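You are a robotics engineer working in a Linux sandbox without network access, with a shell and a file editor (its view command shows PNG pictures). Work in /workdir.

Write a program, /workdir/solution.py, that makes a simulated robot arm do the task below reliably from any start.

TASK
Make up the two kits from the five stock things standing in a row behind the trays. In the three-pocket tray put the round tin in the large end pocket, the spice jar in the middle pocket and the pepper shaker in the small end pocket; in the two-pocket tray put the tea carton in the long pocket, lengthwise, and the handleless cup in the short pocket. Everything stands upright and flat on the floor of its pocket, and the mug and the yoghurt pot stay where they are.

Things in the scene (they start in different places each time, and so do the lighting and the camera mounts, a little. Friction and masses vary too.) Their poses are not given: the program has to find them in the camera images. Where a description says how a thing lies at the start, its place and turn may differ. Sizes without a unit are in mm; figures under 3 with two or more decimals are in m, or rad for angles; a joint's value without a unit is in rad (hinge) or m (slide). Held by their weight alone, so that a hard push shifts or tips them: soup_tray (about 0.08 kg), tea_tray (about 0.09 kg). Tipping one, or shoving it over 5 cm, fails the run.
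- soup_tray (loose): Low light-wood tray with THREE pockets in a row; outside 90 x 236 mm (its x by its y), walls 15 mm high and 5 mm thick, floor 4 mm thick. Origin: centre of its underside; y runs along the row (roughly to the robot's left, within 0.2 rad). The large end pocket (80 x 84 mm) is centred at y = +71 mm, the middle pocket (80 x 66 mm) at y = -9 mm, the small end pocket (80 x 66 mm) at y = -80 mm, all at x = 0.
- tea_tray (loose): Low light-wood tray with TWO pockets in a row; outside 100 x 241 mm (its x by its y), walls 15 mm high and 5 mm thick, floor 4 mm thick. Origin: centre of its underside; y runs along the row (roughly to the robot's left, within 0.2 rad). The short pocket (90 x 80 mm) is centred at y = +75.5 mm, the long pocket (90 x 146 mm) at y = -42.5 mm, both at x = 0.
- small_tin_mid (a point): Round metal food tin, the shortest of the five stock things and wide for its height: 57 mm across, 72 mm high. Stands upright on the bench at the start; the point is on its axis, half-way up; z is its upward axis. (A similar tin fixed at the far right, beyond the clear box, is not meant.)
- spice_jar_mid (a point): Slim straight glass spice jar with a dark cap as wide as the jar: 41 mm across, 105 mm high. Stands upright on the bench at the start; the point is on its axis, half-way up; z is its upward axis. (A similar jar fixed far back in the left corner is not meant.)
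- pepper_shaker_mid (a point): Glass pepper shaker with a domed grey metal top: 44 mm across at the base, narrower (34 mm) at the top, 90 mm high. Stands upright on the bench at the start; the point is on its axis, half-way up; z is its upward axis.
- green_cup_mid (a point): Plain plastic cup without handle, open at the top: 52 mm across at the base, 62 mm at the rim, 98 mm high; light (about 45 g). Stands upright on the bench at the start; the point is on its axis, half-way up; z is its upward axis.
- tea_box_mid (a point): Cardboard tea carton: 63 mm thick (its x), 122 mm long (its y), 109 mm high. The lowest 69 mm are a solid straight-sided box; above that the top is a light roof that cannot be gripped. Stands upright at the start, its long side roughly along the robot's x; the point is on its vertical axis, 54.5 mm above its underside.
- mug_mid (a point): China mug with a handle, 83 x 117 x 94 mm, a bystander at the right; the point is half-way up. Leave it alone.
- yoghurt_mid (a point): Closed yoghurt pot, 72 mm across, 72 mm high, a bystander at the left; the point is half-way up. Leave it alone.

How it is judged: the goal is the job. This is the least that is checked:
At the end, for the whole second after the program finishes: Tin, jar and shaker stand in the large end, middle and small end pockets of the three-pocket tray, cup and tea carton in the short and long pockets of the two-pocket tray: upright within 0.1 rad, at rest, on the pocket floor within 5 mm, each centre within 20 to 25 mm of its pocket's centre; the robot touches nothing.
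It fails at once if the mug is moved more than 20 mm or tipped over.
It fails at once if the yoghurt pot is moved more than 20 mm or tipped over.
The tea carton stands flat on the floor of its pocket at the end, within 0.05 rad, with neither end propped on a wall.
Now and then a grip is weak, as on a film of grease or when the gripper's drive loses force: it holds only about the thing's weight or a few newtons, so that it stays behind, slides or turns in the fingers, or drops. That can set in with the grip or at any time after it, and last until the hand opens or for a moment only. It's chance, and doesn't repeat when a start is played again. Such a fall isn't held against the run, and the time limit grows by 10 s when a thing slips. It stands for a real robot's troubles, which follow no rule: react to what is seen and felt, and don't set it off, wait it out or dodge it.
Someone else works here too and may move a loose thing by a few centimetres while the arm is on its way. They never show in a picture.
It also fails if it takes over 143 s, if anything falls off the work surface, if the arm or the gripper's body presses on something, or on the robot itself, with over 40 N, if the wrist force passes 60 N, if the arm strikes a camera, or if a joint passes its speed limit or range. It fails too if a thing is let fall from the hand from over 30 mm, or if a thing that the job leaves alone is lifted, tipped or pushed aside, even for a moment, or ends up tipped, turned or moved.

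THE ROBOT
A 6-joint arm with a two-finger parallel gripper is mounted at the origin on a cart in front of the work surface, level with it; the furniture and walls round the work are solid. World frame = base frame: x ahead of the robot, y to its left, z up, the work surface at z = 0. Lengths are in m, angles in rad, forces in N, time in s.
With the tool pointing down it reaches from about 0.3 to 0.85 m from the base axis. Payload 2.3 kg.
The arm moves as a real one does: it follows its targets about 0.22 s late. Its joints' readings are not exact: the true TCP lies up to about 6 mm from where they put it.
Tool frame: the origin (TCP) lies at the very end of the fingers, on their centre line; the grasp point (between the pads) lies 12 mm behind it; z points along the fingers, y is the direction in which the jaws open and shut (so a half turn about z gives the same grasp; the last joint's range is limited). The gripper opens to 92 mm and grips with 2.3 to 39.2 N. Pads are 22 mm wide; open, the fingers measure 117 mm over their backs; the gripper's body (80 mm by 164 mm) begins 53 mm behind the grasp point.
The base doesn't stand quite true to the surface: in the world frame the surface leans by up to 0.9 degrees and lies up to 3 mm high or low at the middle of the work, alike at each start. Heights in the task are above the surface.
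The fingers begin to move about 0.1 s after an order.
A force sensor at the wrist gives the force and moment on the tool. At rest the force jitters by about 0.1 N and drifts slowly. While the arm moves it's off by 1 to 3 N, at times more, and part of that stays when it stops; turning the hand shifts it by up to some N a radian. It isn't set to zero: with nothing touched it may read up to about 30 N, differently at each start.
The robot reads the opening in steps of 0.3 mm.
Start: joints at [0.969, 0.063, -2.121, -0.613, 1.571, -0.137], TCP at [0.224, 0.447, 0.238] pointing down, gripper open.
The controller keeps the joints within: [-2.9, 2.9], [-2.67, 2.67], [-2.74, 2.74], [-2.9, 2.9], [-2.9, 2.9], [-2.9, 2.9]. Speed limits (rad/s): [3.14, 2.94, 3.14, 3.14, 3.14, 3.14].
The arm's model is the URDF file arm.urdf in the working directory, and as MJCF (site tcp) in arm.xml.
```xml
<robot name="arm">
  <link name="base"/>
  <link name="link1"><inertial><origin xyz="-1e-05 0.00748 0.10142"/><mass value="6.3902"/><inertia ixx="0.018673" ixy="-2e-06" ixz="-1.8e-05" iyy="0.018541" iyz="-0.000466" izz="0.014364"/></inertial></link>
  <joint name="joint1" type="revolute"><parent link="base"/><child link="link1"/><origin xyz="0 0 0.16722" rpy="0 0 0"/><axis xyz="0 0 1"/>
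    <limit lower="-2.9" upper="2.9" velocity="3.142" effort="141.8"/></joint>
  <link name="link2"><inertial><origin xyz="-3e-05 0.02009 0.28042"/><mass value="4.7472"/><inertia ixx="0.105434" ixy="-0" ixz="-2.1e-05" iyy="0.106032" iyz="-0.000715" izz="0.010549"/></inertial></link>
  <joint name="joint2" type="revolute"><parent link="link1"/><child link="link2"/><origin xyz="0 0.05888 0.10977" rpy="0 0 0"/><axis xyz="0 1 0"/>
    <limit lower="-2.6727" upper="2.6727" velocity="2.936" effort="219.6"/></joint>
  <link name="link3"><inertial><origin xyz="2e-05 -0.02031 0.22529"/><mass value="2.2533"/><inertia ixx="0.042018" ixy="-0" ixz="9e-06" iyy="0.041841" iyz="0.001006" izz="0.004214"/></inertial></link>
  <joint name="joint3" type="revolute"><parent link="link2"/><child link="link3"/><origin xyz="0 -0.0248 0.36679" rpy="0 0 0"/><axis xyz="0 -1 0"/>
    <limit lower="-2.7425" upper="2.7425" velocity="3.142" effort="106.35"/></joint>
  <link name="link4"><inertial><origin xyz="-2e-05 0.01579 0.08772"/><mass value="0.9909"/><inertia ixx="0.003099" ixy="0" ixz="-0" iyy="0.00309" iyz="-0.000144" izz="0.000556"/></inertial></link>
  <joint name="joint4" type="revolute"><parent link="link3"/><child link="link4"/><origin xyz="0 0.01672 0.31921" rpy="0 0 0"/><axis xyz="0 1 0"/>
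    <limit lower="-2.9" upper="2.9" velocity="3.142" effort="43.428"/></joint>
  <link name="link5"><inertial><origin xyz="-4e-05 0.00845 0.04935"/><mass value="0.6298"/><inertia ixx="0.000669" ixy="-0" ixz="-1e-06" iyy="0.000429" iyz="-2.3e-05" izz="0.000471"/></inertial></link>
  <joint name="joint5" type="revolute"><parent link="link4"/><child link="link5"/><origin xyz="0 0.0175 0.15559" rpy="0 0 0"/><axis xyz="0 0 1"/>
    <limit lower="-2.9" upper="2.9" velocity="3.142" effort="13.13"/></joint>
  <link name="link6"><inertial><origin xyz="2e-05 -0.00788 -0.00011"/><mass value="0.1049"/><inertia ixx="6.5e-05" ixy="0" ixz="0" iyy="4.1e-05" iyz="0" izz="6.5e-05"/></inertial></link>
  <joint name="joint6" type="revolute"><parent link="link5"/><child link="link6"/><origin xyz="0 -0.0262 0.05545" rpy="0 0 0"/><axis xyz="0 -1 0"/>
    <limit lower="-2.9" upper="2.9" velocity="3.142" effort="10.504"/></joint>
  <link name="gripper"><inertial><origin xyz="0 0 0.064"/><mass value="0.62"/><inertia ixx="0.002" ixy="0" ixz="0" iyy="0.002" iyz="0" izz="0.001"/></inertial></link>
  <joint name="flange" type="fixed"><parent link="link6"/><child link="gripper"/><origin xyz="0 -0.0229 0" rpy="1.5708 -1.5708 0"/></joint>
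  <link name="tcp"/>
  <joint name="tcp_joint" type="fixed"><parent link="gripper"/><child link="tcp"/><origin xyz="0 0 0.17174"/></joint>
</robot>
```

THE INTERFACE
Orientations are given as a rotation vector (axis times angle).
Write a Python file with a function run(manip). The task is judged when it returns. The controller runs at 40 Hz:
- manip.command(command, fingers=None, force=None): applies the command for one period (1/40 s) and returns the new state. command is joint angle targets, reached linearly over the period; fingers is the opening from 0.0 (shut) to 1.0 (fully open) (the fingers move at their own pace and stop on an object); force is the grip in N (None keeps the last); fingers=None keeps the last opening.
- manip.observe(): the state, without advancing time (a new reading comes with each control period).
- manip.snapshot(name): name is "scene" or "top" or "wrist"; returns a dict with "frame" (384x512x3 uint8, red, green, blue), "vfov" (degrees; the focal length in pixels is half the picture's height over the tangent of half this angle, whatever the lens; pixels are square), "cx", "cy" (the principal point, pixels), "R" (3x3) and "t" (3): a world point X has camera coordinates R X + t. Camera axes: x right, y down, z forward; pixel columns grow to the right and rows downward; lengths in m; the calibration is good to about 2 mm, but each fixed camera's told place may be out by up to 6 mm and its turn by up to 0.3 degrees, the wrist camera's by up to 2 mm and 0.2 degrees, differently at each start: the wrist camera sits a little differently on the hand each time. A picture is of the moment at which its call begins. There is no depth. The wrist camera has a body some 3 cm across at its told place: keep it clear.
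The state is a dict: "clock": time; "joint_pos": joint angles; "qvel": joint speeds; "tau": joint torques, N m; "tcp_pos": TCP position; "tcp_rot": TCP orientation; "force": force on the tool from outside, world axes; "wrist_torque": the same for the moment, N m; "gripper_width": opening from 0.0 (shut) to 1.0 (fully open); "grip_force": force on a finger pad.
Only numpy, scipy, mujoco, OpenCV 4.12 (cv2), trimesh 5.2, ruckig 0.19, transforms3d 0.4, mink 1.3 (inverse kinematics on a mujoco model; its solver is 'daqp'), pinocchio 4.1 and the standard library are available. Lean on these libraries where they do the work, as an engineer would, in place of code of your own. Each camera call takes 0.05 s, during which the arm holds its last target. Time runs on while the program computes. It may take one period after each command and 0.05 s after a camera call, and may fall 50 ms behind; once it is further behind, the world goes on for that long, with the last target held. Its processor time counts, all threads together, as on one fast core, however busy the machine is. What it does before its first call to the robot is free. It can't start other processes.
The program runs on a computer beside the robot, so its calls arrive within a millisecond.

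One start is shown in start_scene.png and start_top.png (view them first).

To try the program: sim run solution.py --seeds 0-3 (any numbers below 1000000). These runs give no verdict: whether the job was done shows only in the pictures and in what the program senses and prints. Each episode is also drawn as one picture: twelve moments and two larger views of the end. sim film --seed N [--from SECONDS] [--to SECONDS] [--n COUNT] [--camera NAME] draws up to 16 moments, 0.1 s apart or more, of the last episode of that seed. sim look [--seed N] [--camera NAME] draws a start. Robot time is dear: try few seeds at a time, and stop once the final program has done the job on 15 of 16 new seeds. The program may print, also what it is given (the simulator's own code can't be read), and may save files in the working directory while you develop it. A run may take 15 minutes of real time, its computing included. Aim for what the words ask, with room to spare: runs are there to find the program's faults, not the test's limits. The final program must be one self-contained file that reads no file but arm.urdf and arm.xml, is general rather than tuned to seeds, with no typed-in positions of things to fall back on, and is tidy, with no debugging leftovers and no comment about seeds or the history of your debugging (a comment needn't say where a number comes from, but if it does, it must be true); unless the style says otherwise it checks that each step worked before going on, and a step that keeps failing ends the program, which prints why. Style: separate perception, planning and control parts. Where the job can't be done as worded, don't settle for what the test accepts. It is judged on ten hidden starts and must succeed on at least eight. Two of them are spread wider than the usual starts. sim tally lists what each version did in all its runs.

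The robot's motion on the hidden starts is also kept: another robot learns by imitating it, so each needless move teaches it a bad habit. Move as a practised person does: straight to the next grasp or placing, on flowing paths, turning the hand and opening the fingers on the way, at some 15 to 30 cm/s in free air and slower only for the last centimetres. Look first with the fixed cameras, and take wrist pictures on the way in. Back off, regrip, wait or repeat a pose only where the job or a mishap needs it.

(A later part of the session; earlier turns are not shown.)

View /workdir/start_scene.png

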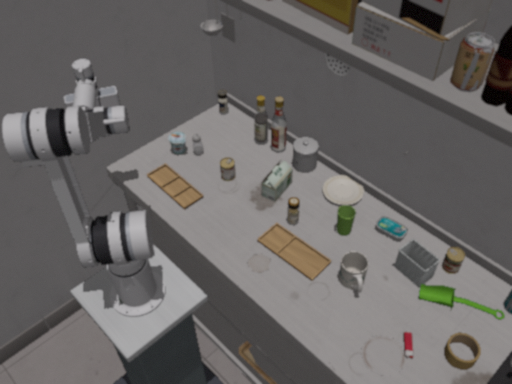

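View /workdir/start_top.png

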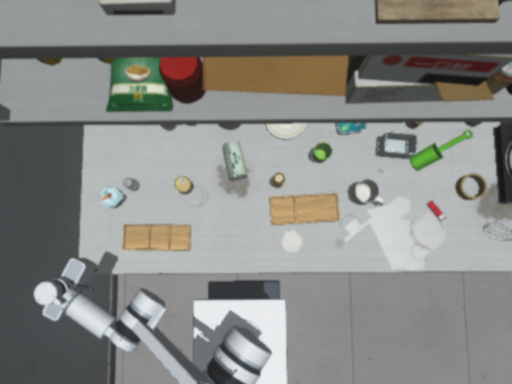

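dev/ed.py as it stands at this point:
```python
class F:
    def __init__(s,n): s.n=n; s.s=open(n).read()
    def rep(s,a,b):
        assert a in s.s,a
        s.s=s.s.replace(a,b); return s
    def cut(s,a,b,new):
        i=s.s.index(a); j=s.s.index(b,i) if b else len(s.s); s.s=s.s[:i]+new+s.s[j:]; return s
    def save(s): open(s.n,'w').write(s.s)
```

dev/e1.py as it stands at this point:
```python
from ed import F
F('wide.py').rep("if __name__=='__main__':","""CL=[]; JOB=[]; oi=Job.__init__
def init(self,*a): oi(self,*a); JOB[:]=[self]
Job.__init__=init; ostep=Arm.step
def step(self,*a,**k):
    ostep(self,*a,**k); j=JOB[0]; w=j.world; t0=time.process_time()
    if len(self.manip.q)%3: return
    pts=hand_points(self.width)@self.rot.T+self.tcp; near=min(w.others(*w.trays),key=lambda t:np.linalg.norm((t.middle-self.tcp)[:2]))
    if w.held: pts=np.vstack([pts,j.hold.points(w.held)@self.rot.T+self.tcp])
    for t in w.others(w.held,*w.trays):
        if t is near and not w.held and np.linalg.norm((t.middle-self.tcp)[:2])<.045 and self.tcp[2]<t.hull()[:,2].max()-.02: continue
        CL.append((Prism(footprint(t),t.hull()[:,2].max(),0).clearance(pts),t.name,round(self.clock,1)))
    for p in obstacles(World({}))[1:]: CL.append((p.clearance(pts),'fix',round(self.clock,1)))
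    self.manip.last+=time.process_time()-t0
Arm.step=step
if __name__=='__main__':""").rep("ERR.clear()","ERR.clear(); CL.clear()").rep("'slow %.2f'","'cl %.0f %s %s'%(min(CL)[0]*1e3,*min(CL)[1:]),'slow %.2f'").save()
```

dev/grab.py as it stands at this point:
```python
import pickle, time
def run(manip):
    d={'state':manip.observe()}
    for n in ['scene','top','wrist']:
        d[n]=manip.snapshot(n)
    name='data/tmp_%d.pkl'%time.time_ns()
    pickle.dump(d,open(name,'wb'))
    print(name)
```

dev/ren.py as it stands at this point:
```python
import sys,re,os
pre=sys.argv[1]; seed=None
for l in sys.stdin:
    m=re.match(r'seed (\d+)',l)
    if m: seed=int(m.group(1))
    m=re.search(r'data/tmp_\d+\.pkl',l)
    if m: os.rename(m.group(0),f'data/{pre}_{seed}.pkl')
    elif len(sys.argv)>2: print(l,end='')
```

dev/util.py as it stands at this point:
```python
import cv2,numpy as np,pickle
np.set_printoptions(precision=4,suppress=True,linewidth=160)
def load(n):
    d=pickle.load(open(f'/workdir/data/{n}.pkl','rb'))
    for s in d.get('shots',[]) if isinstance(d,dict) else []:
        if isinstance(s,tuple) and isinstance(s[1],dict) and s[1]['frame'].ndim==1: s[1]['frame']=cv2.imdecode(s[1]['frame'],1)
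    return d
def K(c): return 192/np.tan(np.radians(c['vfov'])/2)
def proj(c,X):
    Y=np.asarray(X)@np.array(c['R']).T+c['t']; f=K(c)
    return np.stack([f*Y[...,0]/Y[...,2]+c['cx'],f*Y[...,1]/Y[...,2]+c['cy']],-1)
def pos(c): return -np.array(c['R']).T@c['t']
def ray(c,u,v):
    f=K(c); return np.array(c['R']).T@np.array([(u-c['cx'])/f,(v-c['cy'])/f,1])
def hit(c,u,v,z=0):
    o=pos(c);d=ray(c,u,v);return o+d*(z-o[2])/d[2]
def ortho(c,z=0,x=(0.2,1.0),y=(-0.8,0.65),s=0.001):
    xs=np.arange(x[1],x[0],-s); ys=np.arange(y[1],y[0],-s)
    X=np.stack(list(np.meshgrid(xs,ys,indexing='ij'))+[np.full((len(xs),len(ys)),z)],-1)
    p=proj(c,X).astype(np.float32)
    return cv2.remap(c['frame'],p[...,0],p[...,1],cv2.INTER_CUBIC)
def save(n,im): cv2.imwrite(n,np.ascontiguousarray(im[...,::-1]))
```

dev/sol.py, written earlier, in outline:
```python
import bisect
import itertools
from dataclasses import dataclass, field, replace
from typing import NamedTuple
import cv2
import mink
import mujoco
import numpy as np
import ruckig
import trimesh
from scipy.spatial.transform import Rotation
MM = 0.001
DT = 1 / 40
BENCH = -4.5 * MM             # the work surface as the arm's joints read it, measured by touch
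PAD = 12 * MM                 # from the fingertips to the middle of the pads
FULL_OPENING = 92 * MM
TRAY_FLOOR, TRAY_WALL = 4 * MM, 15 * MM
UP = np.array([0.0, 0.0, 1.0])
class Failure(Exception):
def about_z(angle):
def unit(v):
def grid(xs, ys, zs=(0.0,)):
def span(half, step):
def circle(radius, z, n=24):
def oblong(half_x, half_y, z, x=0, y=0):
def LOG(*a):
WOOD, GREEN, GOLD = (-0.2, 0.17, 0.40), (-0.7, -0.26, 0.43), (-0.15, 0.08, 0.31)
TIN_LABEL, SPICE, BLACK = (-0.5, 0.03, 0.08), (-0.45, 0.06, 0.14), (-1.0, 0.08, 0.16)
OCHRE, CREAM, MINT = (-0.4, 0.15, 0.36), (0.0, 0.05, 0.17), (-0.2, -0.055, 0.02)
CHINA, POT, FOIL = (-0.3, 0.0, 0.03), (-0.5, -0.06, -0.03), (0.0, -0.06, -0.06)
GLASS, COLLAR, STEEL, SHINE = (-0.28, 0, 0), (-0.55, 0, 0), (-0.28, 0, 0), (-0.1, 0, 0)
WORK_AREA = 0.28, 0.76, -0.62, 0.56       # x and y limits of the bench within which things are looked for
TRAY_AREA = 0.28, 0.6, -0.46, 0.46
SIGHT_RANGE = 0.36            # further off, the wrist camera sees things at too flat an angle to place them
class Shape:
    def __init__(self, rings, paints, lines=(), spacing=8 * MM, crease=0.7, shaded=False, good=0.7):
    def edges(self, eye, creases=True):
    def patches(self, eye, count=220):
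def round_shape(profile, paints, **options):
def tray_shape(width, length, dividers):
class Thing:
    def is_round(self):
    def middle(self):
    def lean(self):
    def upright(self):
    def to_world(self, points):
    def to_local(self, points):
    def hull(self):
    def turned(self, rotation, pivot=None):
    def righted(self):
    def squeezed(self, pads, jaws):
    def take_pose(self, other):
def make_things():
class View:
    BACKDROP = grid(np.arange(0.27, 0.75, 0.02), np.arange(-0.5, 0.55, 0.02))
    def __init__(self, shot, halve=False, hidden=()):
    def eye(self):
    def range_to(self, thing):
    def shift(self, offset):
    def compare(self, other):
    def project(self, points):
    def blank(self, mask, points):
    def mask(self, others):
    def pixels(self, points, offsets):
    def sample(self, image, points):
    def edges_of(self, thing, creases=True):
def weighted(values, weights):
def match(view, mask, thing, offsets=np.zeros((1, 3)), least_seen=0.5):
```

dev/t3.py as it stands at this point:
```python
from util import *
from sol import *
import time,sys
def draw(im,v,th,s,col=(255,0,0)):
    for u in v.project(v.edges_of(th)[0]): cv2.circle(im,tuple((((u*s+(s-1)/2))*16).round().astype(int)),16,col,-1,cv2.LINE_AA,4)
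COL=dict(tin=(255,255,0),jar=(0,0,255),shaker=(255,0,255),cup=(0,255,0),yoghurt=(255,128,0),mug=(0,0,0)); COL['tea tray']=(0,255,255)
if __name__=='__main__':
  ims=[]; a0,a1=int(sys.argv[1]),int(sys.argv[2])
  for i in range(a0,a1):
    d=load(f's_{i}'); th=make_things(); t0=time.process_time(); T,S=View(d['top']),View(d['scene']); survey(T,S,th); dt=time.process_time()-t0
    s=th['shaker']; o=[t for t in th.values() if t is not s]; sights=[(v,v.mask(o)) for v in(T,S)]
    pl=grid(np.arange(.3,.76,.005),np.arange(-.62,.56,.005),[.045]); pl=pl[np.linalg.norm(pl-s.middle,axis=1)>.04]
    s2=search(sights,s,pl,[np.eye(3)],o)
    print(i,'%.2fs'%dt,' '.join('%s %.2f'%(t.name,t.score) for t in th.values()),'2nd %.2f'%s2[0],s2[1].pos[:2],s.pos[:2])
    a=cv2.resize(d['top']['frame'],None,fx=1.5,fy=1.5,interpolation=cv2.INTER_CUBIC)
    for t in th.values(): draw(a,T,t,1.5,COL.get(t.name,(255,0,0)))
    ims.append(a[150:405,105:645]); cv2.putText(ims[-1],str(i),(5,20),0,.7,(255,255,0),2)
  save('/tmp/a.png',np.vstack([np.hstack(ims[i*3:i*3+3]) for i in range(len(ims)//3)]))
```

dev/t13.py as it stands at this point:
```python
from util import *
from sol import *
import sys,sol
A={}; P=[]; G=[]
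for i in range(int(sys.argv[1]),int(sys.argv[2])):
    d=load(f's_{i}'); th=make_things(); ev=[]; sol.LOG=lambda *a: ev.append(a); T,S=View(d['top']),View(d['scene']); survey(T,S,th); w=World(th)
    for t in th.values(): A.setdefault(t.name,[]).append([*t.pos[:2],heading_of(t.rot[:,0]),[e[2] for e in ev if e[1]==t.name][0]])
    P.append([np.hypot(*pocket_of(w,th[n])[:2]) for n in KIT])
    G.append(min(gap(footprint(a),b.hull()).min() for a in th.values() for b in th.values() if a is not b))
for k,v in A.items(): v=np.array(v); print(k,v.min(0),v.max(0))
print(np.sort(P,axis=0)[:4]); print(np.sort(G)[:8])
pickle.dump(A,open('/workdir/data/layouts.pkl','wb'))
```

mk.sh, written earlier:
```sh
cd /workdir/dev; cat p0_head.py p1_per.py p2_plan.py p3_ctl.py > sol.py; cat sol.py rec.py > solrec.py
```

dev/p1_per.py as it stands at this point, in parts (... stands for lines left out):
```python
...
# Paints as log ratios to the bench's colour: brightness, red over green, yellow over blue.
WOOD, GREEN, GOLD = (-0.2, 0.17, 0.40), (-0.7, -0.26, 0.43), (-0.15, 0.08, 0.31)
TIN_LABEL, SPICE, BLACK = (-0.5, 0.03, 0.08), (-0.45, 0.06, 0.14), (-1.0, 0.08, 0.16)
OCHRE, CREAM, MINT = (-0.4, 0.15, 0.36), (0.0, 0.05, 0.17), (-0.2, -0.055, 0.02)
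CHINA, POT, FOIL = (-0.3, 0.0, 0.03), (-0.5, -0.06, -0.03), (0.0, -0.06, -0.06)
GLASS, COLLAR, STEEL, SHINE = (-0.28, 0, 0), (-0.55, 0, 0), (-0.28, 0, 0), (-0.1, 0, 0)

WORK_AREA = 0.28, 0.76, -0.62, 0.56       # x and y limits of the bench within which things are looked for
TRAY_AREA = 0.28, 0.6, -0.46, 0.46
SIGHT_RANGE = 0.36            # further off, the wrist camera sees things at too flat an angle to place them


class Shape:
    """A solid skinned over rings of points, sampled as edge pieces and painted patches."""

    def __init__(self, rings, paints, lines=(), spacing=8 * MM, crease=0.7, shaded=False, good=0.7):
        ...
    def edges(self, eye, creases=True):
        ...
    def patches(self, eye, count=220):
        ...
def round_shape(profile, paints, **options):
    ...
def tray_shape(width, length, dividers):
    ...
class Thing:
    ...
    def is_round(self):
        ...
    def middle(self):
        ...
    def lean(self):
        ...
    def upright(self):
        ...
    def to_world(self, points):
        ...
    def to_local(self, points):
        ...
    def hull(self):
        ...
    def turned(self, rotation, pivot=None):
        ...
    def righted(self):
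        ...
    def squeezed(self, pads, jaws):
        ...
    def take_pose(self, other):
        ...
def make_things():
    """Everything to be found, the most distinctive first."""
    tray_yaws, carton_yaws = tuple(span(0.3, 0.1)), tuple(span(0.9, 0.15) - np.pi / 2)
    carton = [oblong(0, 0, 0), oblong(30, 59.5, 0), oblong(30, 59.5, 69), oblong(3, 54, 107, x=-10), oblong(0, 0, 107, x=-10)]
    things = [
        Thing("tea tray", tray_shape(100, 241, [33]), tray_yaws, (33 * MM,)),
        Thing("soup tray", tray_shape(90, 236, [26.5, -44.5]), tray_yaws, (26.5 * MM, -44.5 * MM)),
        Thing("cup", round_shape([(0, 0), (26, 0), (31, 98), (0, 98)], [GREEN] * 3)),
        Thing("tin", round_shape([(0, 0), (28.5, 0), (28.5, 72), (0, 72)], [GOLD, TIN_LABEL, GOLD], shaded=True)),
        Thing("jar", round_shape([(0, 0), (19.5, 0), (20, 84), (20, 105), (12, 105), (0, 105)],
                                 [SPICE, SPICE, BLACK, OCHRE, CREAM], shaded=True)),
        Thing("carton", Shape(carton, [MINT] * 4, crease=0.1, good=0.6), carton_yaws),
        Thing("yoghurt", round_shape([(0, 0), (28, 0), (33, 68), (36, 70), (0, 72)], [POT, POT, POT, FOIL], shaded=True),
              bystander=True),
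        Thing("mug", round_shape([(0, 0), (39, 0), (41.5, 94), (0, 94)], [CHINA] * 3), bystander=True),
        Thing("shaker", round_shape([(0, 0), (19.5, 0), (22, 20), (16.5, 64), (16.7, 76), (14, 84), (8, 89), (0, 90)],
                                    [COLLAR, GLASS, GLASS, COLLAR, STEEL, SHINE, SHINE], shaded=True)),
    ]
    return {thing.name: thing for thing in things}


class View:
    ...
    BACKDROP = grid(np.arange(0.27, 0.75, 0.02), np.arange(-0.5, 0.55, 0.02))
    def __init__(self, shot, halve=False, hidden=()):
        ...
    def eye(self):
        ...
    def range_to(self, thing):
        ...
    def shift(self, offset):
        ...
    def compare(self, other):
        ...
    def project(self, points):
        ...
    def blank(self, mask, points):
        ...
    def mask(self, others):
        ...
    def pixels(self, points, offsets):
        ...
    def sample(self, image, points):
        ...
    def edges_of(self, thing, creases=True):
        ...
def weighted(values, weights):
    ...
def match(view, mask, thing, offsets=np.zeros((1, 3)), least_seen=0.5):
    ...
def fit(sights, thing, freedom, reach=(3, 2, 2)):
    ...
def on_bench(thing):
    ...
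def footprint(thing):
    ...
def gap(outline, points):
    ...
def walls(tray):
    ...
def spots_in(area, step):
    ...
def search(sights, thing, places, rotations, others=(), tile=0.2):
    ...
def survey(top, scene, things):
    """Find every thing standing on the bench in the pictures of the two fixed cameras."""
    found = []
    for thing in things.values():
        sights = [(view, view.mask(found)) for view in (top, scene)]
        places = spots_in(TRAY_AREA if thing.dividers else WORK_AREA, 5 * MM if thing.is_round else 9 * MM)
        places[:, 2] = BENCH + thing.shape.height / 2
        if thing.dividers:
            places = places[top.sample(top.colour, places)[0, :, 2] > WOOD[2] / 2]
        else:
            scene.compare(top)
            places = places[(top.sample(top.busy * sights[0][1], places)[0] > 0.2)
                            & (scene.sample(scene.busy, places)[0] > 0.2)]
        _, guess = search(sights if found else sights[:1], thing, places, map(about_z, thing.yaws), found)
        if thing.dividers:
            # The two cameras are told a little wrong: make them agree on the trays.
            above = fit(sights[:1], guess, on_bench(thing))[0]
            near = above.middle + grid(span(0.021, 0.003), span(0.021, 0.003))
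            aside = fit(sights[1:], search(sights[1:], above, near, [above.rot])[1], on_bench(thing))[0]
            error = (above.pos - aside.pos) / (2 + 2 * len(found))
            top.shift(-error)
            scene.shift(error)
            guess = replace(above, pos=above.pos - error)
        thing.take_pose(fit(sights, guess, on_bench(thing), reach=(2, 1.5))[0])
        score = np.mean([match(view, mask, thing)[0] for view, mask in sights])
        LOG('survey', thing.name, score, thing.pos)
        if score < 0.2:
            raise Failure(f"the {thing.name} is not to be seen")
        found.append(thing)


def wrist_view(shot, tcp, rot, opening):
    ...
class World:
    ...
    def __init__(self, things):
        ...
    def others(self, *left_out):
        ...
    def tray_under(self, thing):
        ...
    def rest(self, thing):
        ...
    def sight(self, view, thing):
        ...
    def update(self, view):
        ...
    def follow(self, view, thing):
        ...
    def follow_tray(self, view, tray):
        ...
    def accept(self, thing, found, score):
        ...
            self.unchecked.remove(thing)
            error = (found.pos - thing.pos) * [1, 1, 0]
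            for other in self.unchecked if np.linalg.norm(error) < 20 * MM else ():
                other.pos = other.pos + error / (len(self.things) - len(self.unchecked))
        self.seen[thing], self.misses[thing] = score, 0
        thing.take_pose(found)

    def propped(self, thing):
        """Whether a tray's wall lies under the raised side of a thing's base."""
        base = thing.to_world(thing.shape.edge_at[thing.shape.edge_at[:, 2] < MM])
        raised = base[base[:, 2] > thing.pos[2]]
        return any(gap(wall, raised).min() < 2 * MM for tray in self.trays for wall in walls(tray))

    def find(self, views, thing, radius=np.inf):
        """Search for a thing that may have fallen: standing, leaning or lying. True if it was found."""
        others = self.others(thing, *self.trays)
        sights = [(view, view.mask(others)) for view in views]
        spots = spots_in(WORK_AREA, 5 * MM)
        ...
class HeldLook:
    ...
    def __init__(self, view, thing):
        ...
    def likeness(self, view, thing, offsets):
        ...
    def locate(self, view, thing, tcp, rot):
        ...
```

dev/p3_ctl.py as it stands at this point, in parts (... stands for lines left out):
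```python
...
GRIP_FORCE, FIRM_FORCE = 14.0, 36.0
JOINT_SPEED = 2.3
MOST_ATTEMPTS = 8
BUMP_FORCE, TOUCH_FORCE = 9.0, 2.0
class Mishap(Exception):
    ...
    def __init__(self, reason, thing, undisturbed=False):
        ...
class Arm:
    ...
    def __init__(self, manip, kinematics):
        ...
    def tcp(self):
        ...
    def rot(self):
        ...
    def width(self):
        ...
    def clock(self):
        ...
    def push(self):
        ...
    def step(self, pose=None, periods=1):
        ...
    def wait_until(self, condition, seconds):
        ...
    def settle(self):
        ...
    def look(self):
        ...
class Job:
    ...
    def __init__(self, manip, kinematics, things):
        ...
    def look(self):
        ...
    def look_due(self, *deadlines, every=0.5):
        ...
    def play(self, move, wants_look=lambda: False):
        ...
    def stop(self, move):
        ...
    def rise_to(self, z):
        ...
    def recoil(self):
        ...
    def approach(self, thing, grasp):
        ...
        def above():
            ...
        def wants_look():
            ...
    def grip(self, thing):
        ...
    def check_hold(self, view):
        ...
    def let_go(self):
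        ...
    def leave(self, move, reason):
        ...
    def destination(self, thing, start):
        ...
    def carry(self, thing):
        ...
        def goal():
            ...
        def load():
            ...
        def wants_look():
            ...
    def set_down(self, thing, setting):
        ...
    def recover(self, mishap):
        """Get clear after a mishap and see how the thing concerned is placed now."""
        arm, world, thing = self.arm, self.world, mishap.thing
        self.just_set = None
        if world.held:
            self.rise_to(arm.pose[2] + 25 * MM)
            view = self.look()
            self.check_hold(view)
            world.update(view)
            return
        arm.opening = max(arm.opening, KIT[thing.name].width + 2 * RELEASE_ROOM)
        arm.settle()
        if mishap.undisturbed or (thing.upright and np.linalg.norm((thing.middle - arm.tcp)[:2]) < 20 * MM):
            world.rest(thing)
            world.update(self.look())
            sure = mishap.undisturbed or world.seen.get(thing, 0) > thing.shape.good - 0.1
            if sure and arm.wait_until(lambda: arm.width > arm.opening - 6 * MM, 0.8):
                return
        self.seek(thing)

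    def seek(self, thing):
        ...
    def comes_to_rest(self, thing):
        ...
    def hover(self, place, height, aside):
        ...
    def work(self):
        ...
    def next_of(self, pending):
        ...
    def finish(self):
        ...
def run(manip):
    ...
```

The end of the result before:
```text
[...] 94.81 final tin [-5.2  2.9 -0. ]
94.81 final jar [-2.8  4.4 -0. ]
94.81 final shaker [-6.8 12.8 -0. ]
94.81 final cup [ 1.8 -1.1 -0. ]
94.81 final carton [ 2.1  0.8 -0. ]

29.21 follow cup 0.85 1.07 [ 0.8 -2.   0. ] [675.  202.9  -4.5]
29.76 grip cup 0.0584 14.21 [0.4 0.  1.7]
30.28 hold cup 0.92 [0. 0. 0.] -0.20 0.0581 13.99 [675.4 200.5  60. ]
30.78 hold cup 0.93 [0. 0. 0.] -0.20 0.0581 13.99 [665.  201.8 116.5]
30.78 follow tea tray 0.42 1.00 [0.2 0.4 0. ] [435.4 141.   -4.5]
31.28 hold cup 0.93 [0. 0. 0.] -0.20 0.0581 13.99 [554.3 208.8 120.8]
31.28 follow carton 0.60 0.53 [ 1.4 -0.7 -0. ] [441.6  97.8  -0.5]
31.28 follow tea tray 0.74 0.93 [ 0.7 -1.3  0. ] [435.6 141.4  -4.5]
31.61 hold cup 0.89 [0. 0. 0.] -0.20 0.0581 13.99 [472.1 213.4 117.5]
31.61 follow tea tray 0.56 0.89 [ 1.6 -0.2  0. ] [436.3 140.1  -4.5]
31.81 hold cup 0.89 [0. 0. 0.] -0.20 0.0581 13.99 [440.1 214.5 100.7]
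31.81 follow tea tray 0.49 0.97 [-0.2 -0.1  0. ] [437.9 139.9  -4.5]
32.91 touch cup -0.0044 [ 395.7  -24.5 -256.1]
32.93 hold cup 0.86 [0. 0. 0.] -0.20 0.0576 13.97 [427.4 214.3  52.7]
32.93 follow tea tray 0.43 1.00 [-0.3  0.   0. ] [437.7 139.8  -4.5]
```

```bash
cd /workdir/dev && export OPENBLAS_NUM_THREADS=1; cat > e1.py <<'E'
from ed import F
F('p1_per.py').rep('''    def propped(self, thing):
        """Whether a tray's wall lies under the raised side of a thing's base."""
        base = thing.to_world(thing.shape.edge_at[thing.shape.edge_at[:, 2] < MM])
        raised = base[base[:, 2] > thing.pos[2]]
        return any(gap(wall, raised).min() < 2 * MM for tray in self.trays for wall in walls(tray))
''','''    def propped(self, thing):
        """Whether a tray's wall lies under a thing's base; under its raised side, if it leans."""
        base = thing.to_world(thing.shape.edge_at[thing.shape.edge_at[:, 2] < MM])
        raised = base[base[:, 2] > thing.pos[2] - MM]
        return any(gap(wall, raised).min() < 2 * MM for tray in self.trays for wall in walls(tray))
''').rep('''WORK_AREA = 0.28, 0.76, -0.62, 0.56       # x and y limits of the bench within which things are looked for
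TRAY_AREA = 0.28, 0.6, -0.46, 0.46
''','''# The parts of the bench in which things are looked for, as x0, x1, y0, y1.
WORK_AREA, TRAY_AREA, BYSTANDER_AREA = (0.28, 0.77, -0.62, 0.56), (0.28, 0.6, -0.46, 0.46), (0.3, 0.68, -0.68, 0.56)
''').rep('''        places = spots_in(TRAY_AREA if thing.dividers else WORK_AREA, 5 * MM if thing.is_round else 9 * MM)
''','''        area = TRAY_AREA if thing.dividers else BYSTANDER_AREA if thing.bystander else WORK_AREA
        places = spots_in(area, 5 * MM if thing.is_round else 9 * MM)
''').rep("span(0.3, 0.1)), tuple(span(0.9, 0.15)","span(0.4, 0.1)), tuple(span(1.2, 0.15)").save()
F('p3_ctl.py').rep('''            sure = mishap.undisturbed or world.seen.get(thing, 0) > thing.shape.good - 0.1
''','''            tipping = thing.is_round and world.propped(thing)
            sure = mishap.undisturbed or (world.seen.get(thing, 0) > thing.shape.good - 0.1 and not tipping)
''').save()
E
python e1.py; sh mk.sh; cd ..; sim run dev/grab.py --seeds 24-59 | python dev/ren.py s; cd dev; cat > t14.py <<'E'
from util import *
from sol import *
import sys,sol,time
from t3 import draw,COL
ims=[]
for i in range(int(sys.argv[1]),int(sys.argv[2])):
    d=load(f's_{i}'); th=make_things(); ev=[]; sol.LOG=lambda *a: ev.append(a); t0=time.process_time(); T,S=View(d['top']),View(d['scene']); survey(T,S,th); dt=time.process_time()-t0
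    out=[]; done=[]
    for t,e in zip(th.values(),ev):
        if not t.dividers:
            sights=[(v,v.mask(done)) for v in(T,S)]
            pl=spots_in(BYSTANDER_AREA if t.bystander else WORK_AREA,.005 if t.is_round else .009)+UP*(BENCH+t.shape.height/2); near=np.linalg.norm(pl-t.middle,axis=1)<.04
            s1=search(sights,t,pl[near],map(about_z,t.yaws),done)[0]; s2=search(sights,t,pl[~near],map(about_z,t.yaws),done)[0]
            out.append('%s %.2f/%.2f%s'%(t.name,s1,s2,' !!' if s1-s2<.15 else ''))
        done.append(t)
    print(i,'%.2fs'%dt,*out)
    a=cv2.resize(d['top']['frame'],None,fx=1.25,fy=1.25,interpolation=cv2.INTER_CUBIC)
    for t in th.values(): draw(a,T,t,1.25,COL.get(t.name,(255,0,0)))
    ims.append(a[135:335,90:540]); cv2.putText(ims[-1],str(i),(5,20),0,.7,(255,255,0),2)
save(sys.argv[3],np.vstack([np.hstack(ims[i*3:i*3+3]) for i in range(len(ims)//3)]))
E
python t14.py 24 42 /tmp/a.png > /tmp/o1 & python t14.py 42 60 /tmp/b.png > /tmp/o2 & python t14.py 0 24 /tmp/c.png > /tmp/o0; wait; cat /tmp/o0 /tmp/o1 /tmp/o2; python t13.py 0 60
```

View /tmp/a.png

View /tmp/b.png

```text
0 0.61s cup 0.95/0.40 tin 0.98/0.42 jar 0.96/0.06 carton 0.53/0.25 yoghurt 0.81/0.36 mug 0.78/0.29 shaker 0.63/0.34
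1 0.66s cup 1.01/0.35 tin 0.94/0.39 jar 1.00/0.05 carton 0.54/0.22 yoghurt 0.73/0.30 mug 0.85/0.26 shaker 0.63/0.28
2 0.69s cup 0.84/0.22 tin 1.03/0.30 jar 0.99/0.03 carton 0.61/0.23 yoghurt 0.73/0.32 mug 0.82/0.25 shaker 0.60/0.36
3 0.64s cup 1.02/0.36 tin 1.14/0.51 jar 1.02/0.07 carton 0.58/0.30 yoghurt 0.67/0.37 mug 0.90/0.26 shaker 0.73/0.45
4 0.63s cup 0.95/0.36 tin 1.09/0.52 jar 0.96/0.10 carton 0.62/0.29 yoghurt 0.61/0.35 mug 0.92/0.38 shaker 0.82/0.45
5 0.69s cup 0.89/0.42 tin 1.01/0.52 jar 0.69/0.13 carton 0.60/0.24 yoghurt 0.68/0.33 mug 0.86/0.28 shaker 0.77/0.39
6 0.63s cup 0.92/0.26 tin 0.92/0.47 jar 0.93/0.07 carton 0.65/0.29 yoghurt 0.72/0.24 mug 0.82/0.32 shaker 0.68/0.43
7 0.66s cup 0.94/0.46 tin 1.03/0.48 jar 0.99/0.12 carton 0.53/0.30 yoghurt 0.74/0.36 mug 0.95/0.31 shaker 0.78/0.31
8 0.70s cup 0.97/0.34 tin 1.10/0.51 jar 0.91/0.13 carton 0.62/0.26 yoghurt 0.78/0.37 mug 0.86/0.35 shaker 0.77/0.27
9 0.69s cup 0.99/0.47 tin 1.19/0.64 jar 0.95/0.16 carton 0.60/0.29 yoghurt 0.87/0.33 mug 0.86/0.29 shaker 0.64/0.34
10 0.48s cup 0.94/0.34 tin 1.06/0.45 jar 0.98/0.05 carton 0.62/0.23 yoghurt 0.60/0.40 mug 0.75/0.37 shaker 0.59/0.42
11 0.62s cup 0.91/0.28 tin 0.89/0.38 jar 0.98/0.10 carton 0.56/0.20 yoghurt 0.76/0.22 mug 0.72/0.22 shaker 0.53/0.31
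12 0.50s cup 1.03/0.36 tin 1.12/0.55 jar 1.04/0.12 carton 0.59/0.30 yoghurt 0.60/0.41 mug 0.88/0.30 shaker 0.80/0.35
13 0.65s cup 1.03/0.39 tin 1.14/0.50 jar 1.00/0.13 carton 0.57/0.21 yoghurt 0.81/0.27 mug 0.86/0.15 shaker 0.71/0.33
14 0.68s cup 0.90/0.29 tin 0.97/0.41 jar 1.01/0.11 carton 0.57/0.23 yoghurt 0.64/0.37 mug 0.78/0.30 shaker 0.62/0.31
15 0.58s cup 0.96/0.30 tin 1.14/0.47 jar 0.94/0.00 carton 0.60/0.21 yoghurt 0.65/0.28 mug 0.89/0.35 shaker 0.63/0.29
16 0.60s cup 0.95/0.29 tin 1.21/0.55 jar 0.99/0.15 carton 0.63/0.28 yoghurt 0.89/0.31 mug 0.91/0.30 shaker 0.70/0.39
17 0.67s cup 0.88/0.38 tin 1.13/0.44 jar 0.99/0.10 carton 0.57/0.28 yoghurt 0.67/0.27 mug 0.84/0.32 shaker 0.60/0.39
18 0.61s cup 0.90/0.34 tin 1.04/0.51 jar 0.96/0.11 carton 0.64/0.25 yoghurt 0.71/0.35 mug 0.84/0.38 shaker 0.56/0.34
19 0.66s cup 0.95/0.35 tin 1.00/0.54 jar 1.00/0.12 carton 0.61/0.26 yoghurt 0.83/0.35 mug 0.91/0.24 shaker 0.71/0.36
20 0.53s cup 0.95/0.26 tin 1.07/0.33 jar 0.98/0.04 carton 0.65/0.40 yoghurt 0.54/0.15 mug 0.79/0.21 shaker 0.54/0.48 !!
21 0.49s cup 0.96/0.33 tin 0.93/0.38 jar 0.93/0.09 carton 0.65/0.24 yoghurt 0.75/0.32 mug 0.87/0.28 shaker 0.59/0.37
22 0.49s cup 0.89/0.33 tin 1.07/0.50 jar 0.89/0.09 carton 0.57/0.28 yoghurt 0.70/0.34 mug 0.94/0.31 shaker 0.77/0.32
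23 0.74s cup 0.97/0.39 tin 1.05/0.37 jar 1.00/-0.06 carton 0.64/0.20 yoghurt 0.72/0.17 mug 0.59/0.34 shaker 0.56/0.28
24 0.70s cup 0.98/0.46 tin 1.11/0.50 jar 0.91/0.13 carton 0.50/0.27 yoghurt 0.50/0.35 mug 0.92/0.29 shaker 0.57/0.43 !!
25 0.91s cup 0.89/0.25 tin 1.09/0.40 jar 1.01/-0.00 carton 0.58/0.19 yoghurt 0.79/0.13 mug 0.67/0.15 shaker 0.52/0.37 !!
26 0.66s cup 1.07/0.33 tin 1.14/0.56 jar 0.98/0.14 carton 0.57/0.27 yoghurt 0.65/0.32 mug 0.92/0.23 shaker 0.61/0.30
27 0.64s cup 0.95/0.31 tin 0.91/0.38 jar 1.01/0.06 carton 0.59/0.23 yoghurt 0.66/0.27 mug 0.85/0.24 shaker 0.65/0.33
28 0.64s cup 0.87/0.38 tin 1.10/0.48 jar 1.00/0.12 carton 0.62/0.22 yoghurt 0.81/0.30 mug 0.84/0.20 shaker 0.63/0.32
29 0.61s cup 1.00/0.37 tin 1.13/0.48 jar 0.93/0.06 carton 0.57/0.26 yoghurt 0.80/0.32 mug 0.82/0.23 shaker 0.75/0.33
30 0.67s cup 0.99/0.31 tin 0.99/0.33 jar 0.90/0.16 carton 0.70/0.22 yoghurt 0.71/0.30 mug 0.81/0.29 shaker 0.41/0.40 !!
31 0.62s cup 0.90/0.30 tin 1.14/0.45 jar 0.98/0.09 carton 0.58/0.27 yoghurt 0.80/0.30 mug 0.83/0.30 shaker 0.70/0.43
32 0.66s cup 1.04/0.36 tin 1.20/0.56 jar 0.90/0.12 carton 0.57/0.23 yoghurt 0.48/0.34 !! mug 0.92/0.32 shaker 0.66/0.28
33 0.74s cup 0.97/0.36 tin 1.06/0.35 jar 0.97/0.13 carton 0.51/0.22 yoghurt 0.51/0.31 mug 0.79/0.30 shaker 0.57/0.24
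34 0.53s cup 0.86/0.33 tin 1.00/0.46 jar 0.97/0.04 carton 0.65/0.26 yoghurt 0.82/0.28 mug 0.84/0.35 shaker 0.70/0.33
35 0.51s cup 0.78/0.42 tin 0.87/0.41 jar 0.95/0.12 carton 0.56/0.27 yoghurt 0.79/0.30 mug 0.92/0.24 shaker 0.69/0.22
36 0.50s cup 1.01/0.39 tin 1.21/0.44 jar 0.93/0.09 carton 0.66/0.26 yoghurt 0.67/0.30 mug 0.83/0.28 shaker 0.74/0.38
37 0.67s cup 0.90/0.40 tin 1.15/0.56 jar 0.98/0.12 carton 0.59/0.29 yoghurt 0.67/0.35 mug 0.94/0.33 shaker 0.70/0.34
38 0.66s cup 1.00/0.34 tin 1.15/0.48 jar 0.94/0.07 carton 0.56/0.28 yoghurt 0.69/0.29 mug 0.93/0.34 shaker 0.71/0.39
39 0.63s cup 0.92/0.39 tin 1.16/0.44 jar 1.03/0.09 carton 0.59/0.24 yoghurt 0.78/0.28 mug 0.90/0.20 shaker 0.75/0.40
40 0.68s cup 0.95/0.44 tin 1.13/0.47 jar 1.01/0.12 carton 0.66/0.26 yoghurt 0.73/0.40 mug 0.80/0.29 shaker 0.71/0.34
41 0.64s cup 0.96/0.39 tin 1.17/0.48 jar 1.02/0.11 carton 0.65/0.29 yoghurt 0.69/0.30 mug 0.89/0.31 shaker 0.68/0.32
42 0.70s cup 0.99/0.35 tin 1.10/0.48 jar 1.01/0.16 carton 0.63/0.29 yoghurt 0.74/0.26 mug 0.88/0.22 shaker 0.76/0.41
43 0.67s cup 0.92/0.37 tin 1.16/0.44 jar 0.96/0.05 carton 0.59/0.25 yoghurt 0.65/0.35 mug 0.85/0.28 shaker 0.82/0.32
44 0.71s cup 0.86/0.38 tin 0.94/0.31 jar 0.99/0.04 carton 0.59/0.18 yoghurt 0.59/0.15 mug 0.61/0.23 shaker 0.45/0.24
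45 0.83s cup 0.96/0.34 tin 1.09/0.40 jar 1.02/-0.01 carton 0.59/0.26 yoghurt 0.69/0.23 mug 0.77/0.25 shaker 0.55/0.38
46 0.62s cup 0.93/0.38 tin 1.16/0.42 jar 1.06/0.11 carton 0.67/0.25 yoghurt 0.71/0.28 mug 0.89/0.24 shaker 0.81/0.36
47 0.64s cup 0.96/0.37 tin 1.12/0.54 jar 0.99/0.12 carton 0.61/0.30 yoghurt 0.77/0.36 mug 0.92/0.24 shaker 0.59/0.24
48 0.63s cup 0.94/0.39 tin 1.16/0.43 jar 0.97/0.13 carton 0.60/0.26 yoghurt 0.72/0.32 mug 0.93/0.29 shaker 0.61/0.32
49 0.65s cup 0.89/0.41 tin 1.12/0.49 jar 1.00/0.09 carton 0.56/0.28 yoghurt 0.79/0.32 mug 0.85/0.25 shaker 0.79/0.31
50 0.69s cup 0.94/0.24 tin 1.00/0.32 jar 0.90/0.05 carton 0.58/0.23 yoghurt 0.60/0.24 mug 0.82/0.24 shaker 0.55/0.48 !!
51 0.76s cup 0.95/0.33 tin 1.15/0.49 jar 0.99/0.15 carton 0.63/0.28 yoghurt 0.66/0.30 mug 0.88/0.30 shaker 0.69/0.26
52 0.56s cup 0.93/0.24 tin 0.86/0.29 jar 1.00/-0.08 carton 0.49/0.14 yoghurt 0.74/0.05 mug 0.53/0.09 shaker 0.35/0.36 !!
53 0.50s cup 1.03/0.31 tin 0.91/0.45 jar 1.00/0.05 carton 0.63/0.25 yoghurt 0.70/0.34 mug 0.84/0.27 shaker 0.65/0.32
54 0.48s cup 0.98/0.35 tin 0.92/0.45 jar 0.96/0.06 carton 0.63/0.30 yoghurt 0.66/0.37 mug 0.96/0.29 shaker 0.74/0.22
55 0.69s cup 0.85/0.40 tin 1.20/0.43 jar 0.92/0.14 carton 0.58/0.30 yoghurt 0.73/0.30 mug 0.90/0.34 shaker 0.65/0.53 !!
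56 0.74s cup 0.98/0.33 tin 0.88/0.38 jar 0.95/0.03 carton 0.54/0.22 yoghurt 0.74/0.26 mug 0.67/0.25 shaker 0.50/0.36 !!
57 0.64s cup 0.98/0.32 tin 1.13/0.54 jar 0.89/0.10 carton 0.59/0.29 yoghurt 0.74/0.37 mug 0.85/0.26 shaker 0.74/0.36
58 0.62s cup 0.96/0.32 tin 1.05/0.38 jar 0.96/0.08 carton 0.67/0.18 yoghurt 0.76/0.29 mug 0.75/0.21 shaker 0.58/0.32
59 0.63s cup 1.00/0.34 tin 1.05/0.53 jar 0.94/0.13 carton 0.63/0.31 yoghurt 0.60/0.36 mug 0.97/0.35 shaker 0.65/0.32
tea tray [ 0.3408 -0.2688 -0.202   0.8565] [0.4994 0.3072 0.1966 1.0073]
soup tray [ 0.3377 -0.3094 -0.2007  0.7888] [0.5076 0.2913 0.1915 0.9867]
cup [ 0.5142 -0.3747  0.      0.8129] [0.6949 0.3834 0.     1.0597]
tin [ 0.5199 -0.3745  0.      0.8601] [0.7039 0.3697 0.     1.2222]
jar [ 0.51   -0.3506  0.      0.7381] [0.7042 0.3702 0.     1.0974]
carton [ 0.5144 -0.3498 -2.3195  0.5163] [ 0.6674  0.3798 -0.9983  0.723 ]
yoghurt [0.4248 0.3003 0.     0.4781] [0.5901 0.515  0.     0.885 ]
mug [ 0.4089 -0.5488  0.      0.5364] [ 0.5654 -0.3089  0.      0.9926]
shaker [ 0.521  -0.3854  0.      0.345 ] [0.7458 0.3659 0.     0.8426]
[[0.3848 0.4135 0.3739 0.3813 0.3958]
 [0.3944 0.4149 0.374  0.3837 0.4048]
 [0.3945 0.4163 0.3951 0.3853 0.4057]
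 [0.4046 0.4212 0.3977 0.3911 0.4067]]
[-0.0036  0.0151  0.0263  0.0265  0.0267  0.0268  0.0273  0.028 ]
```

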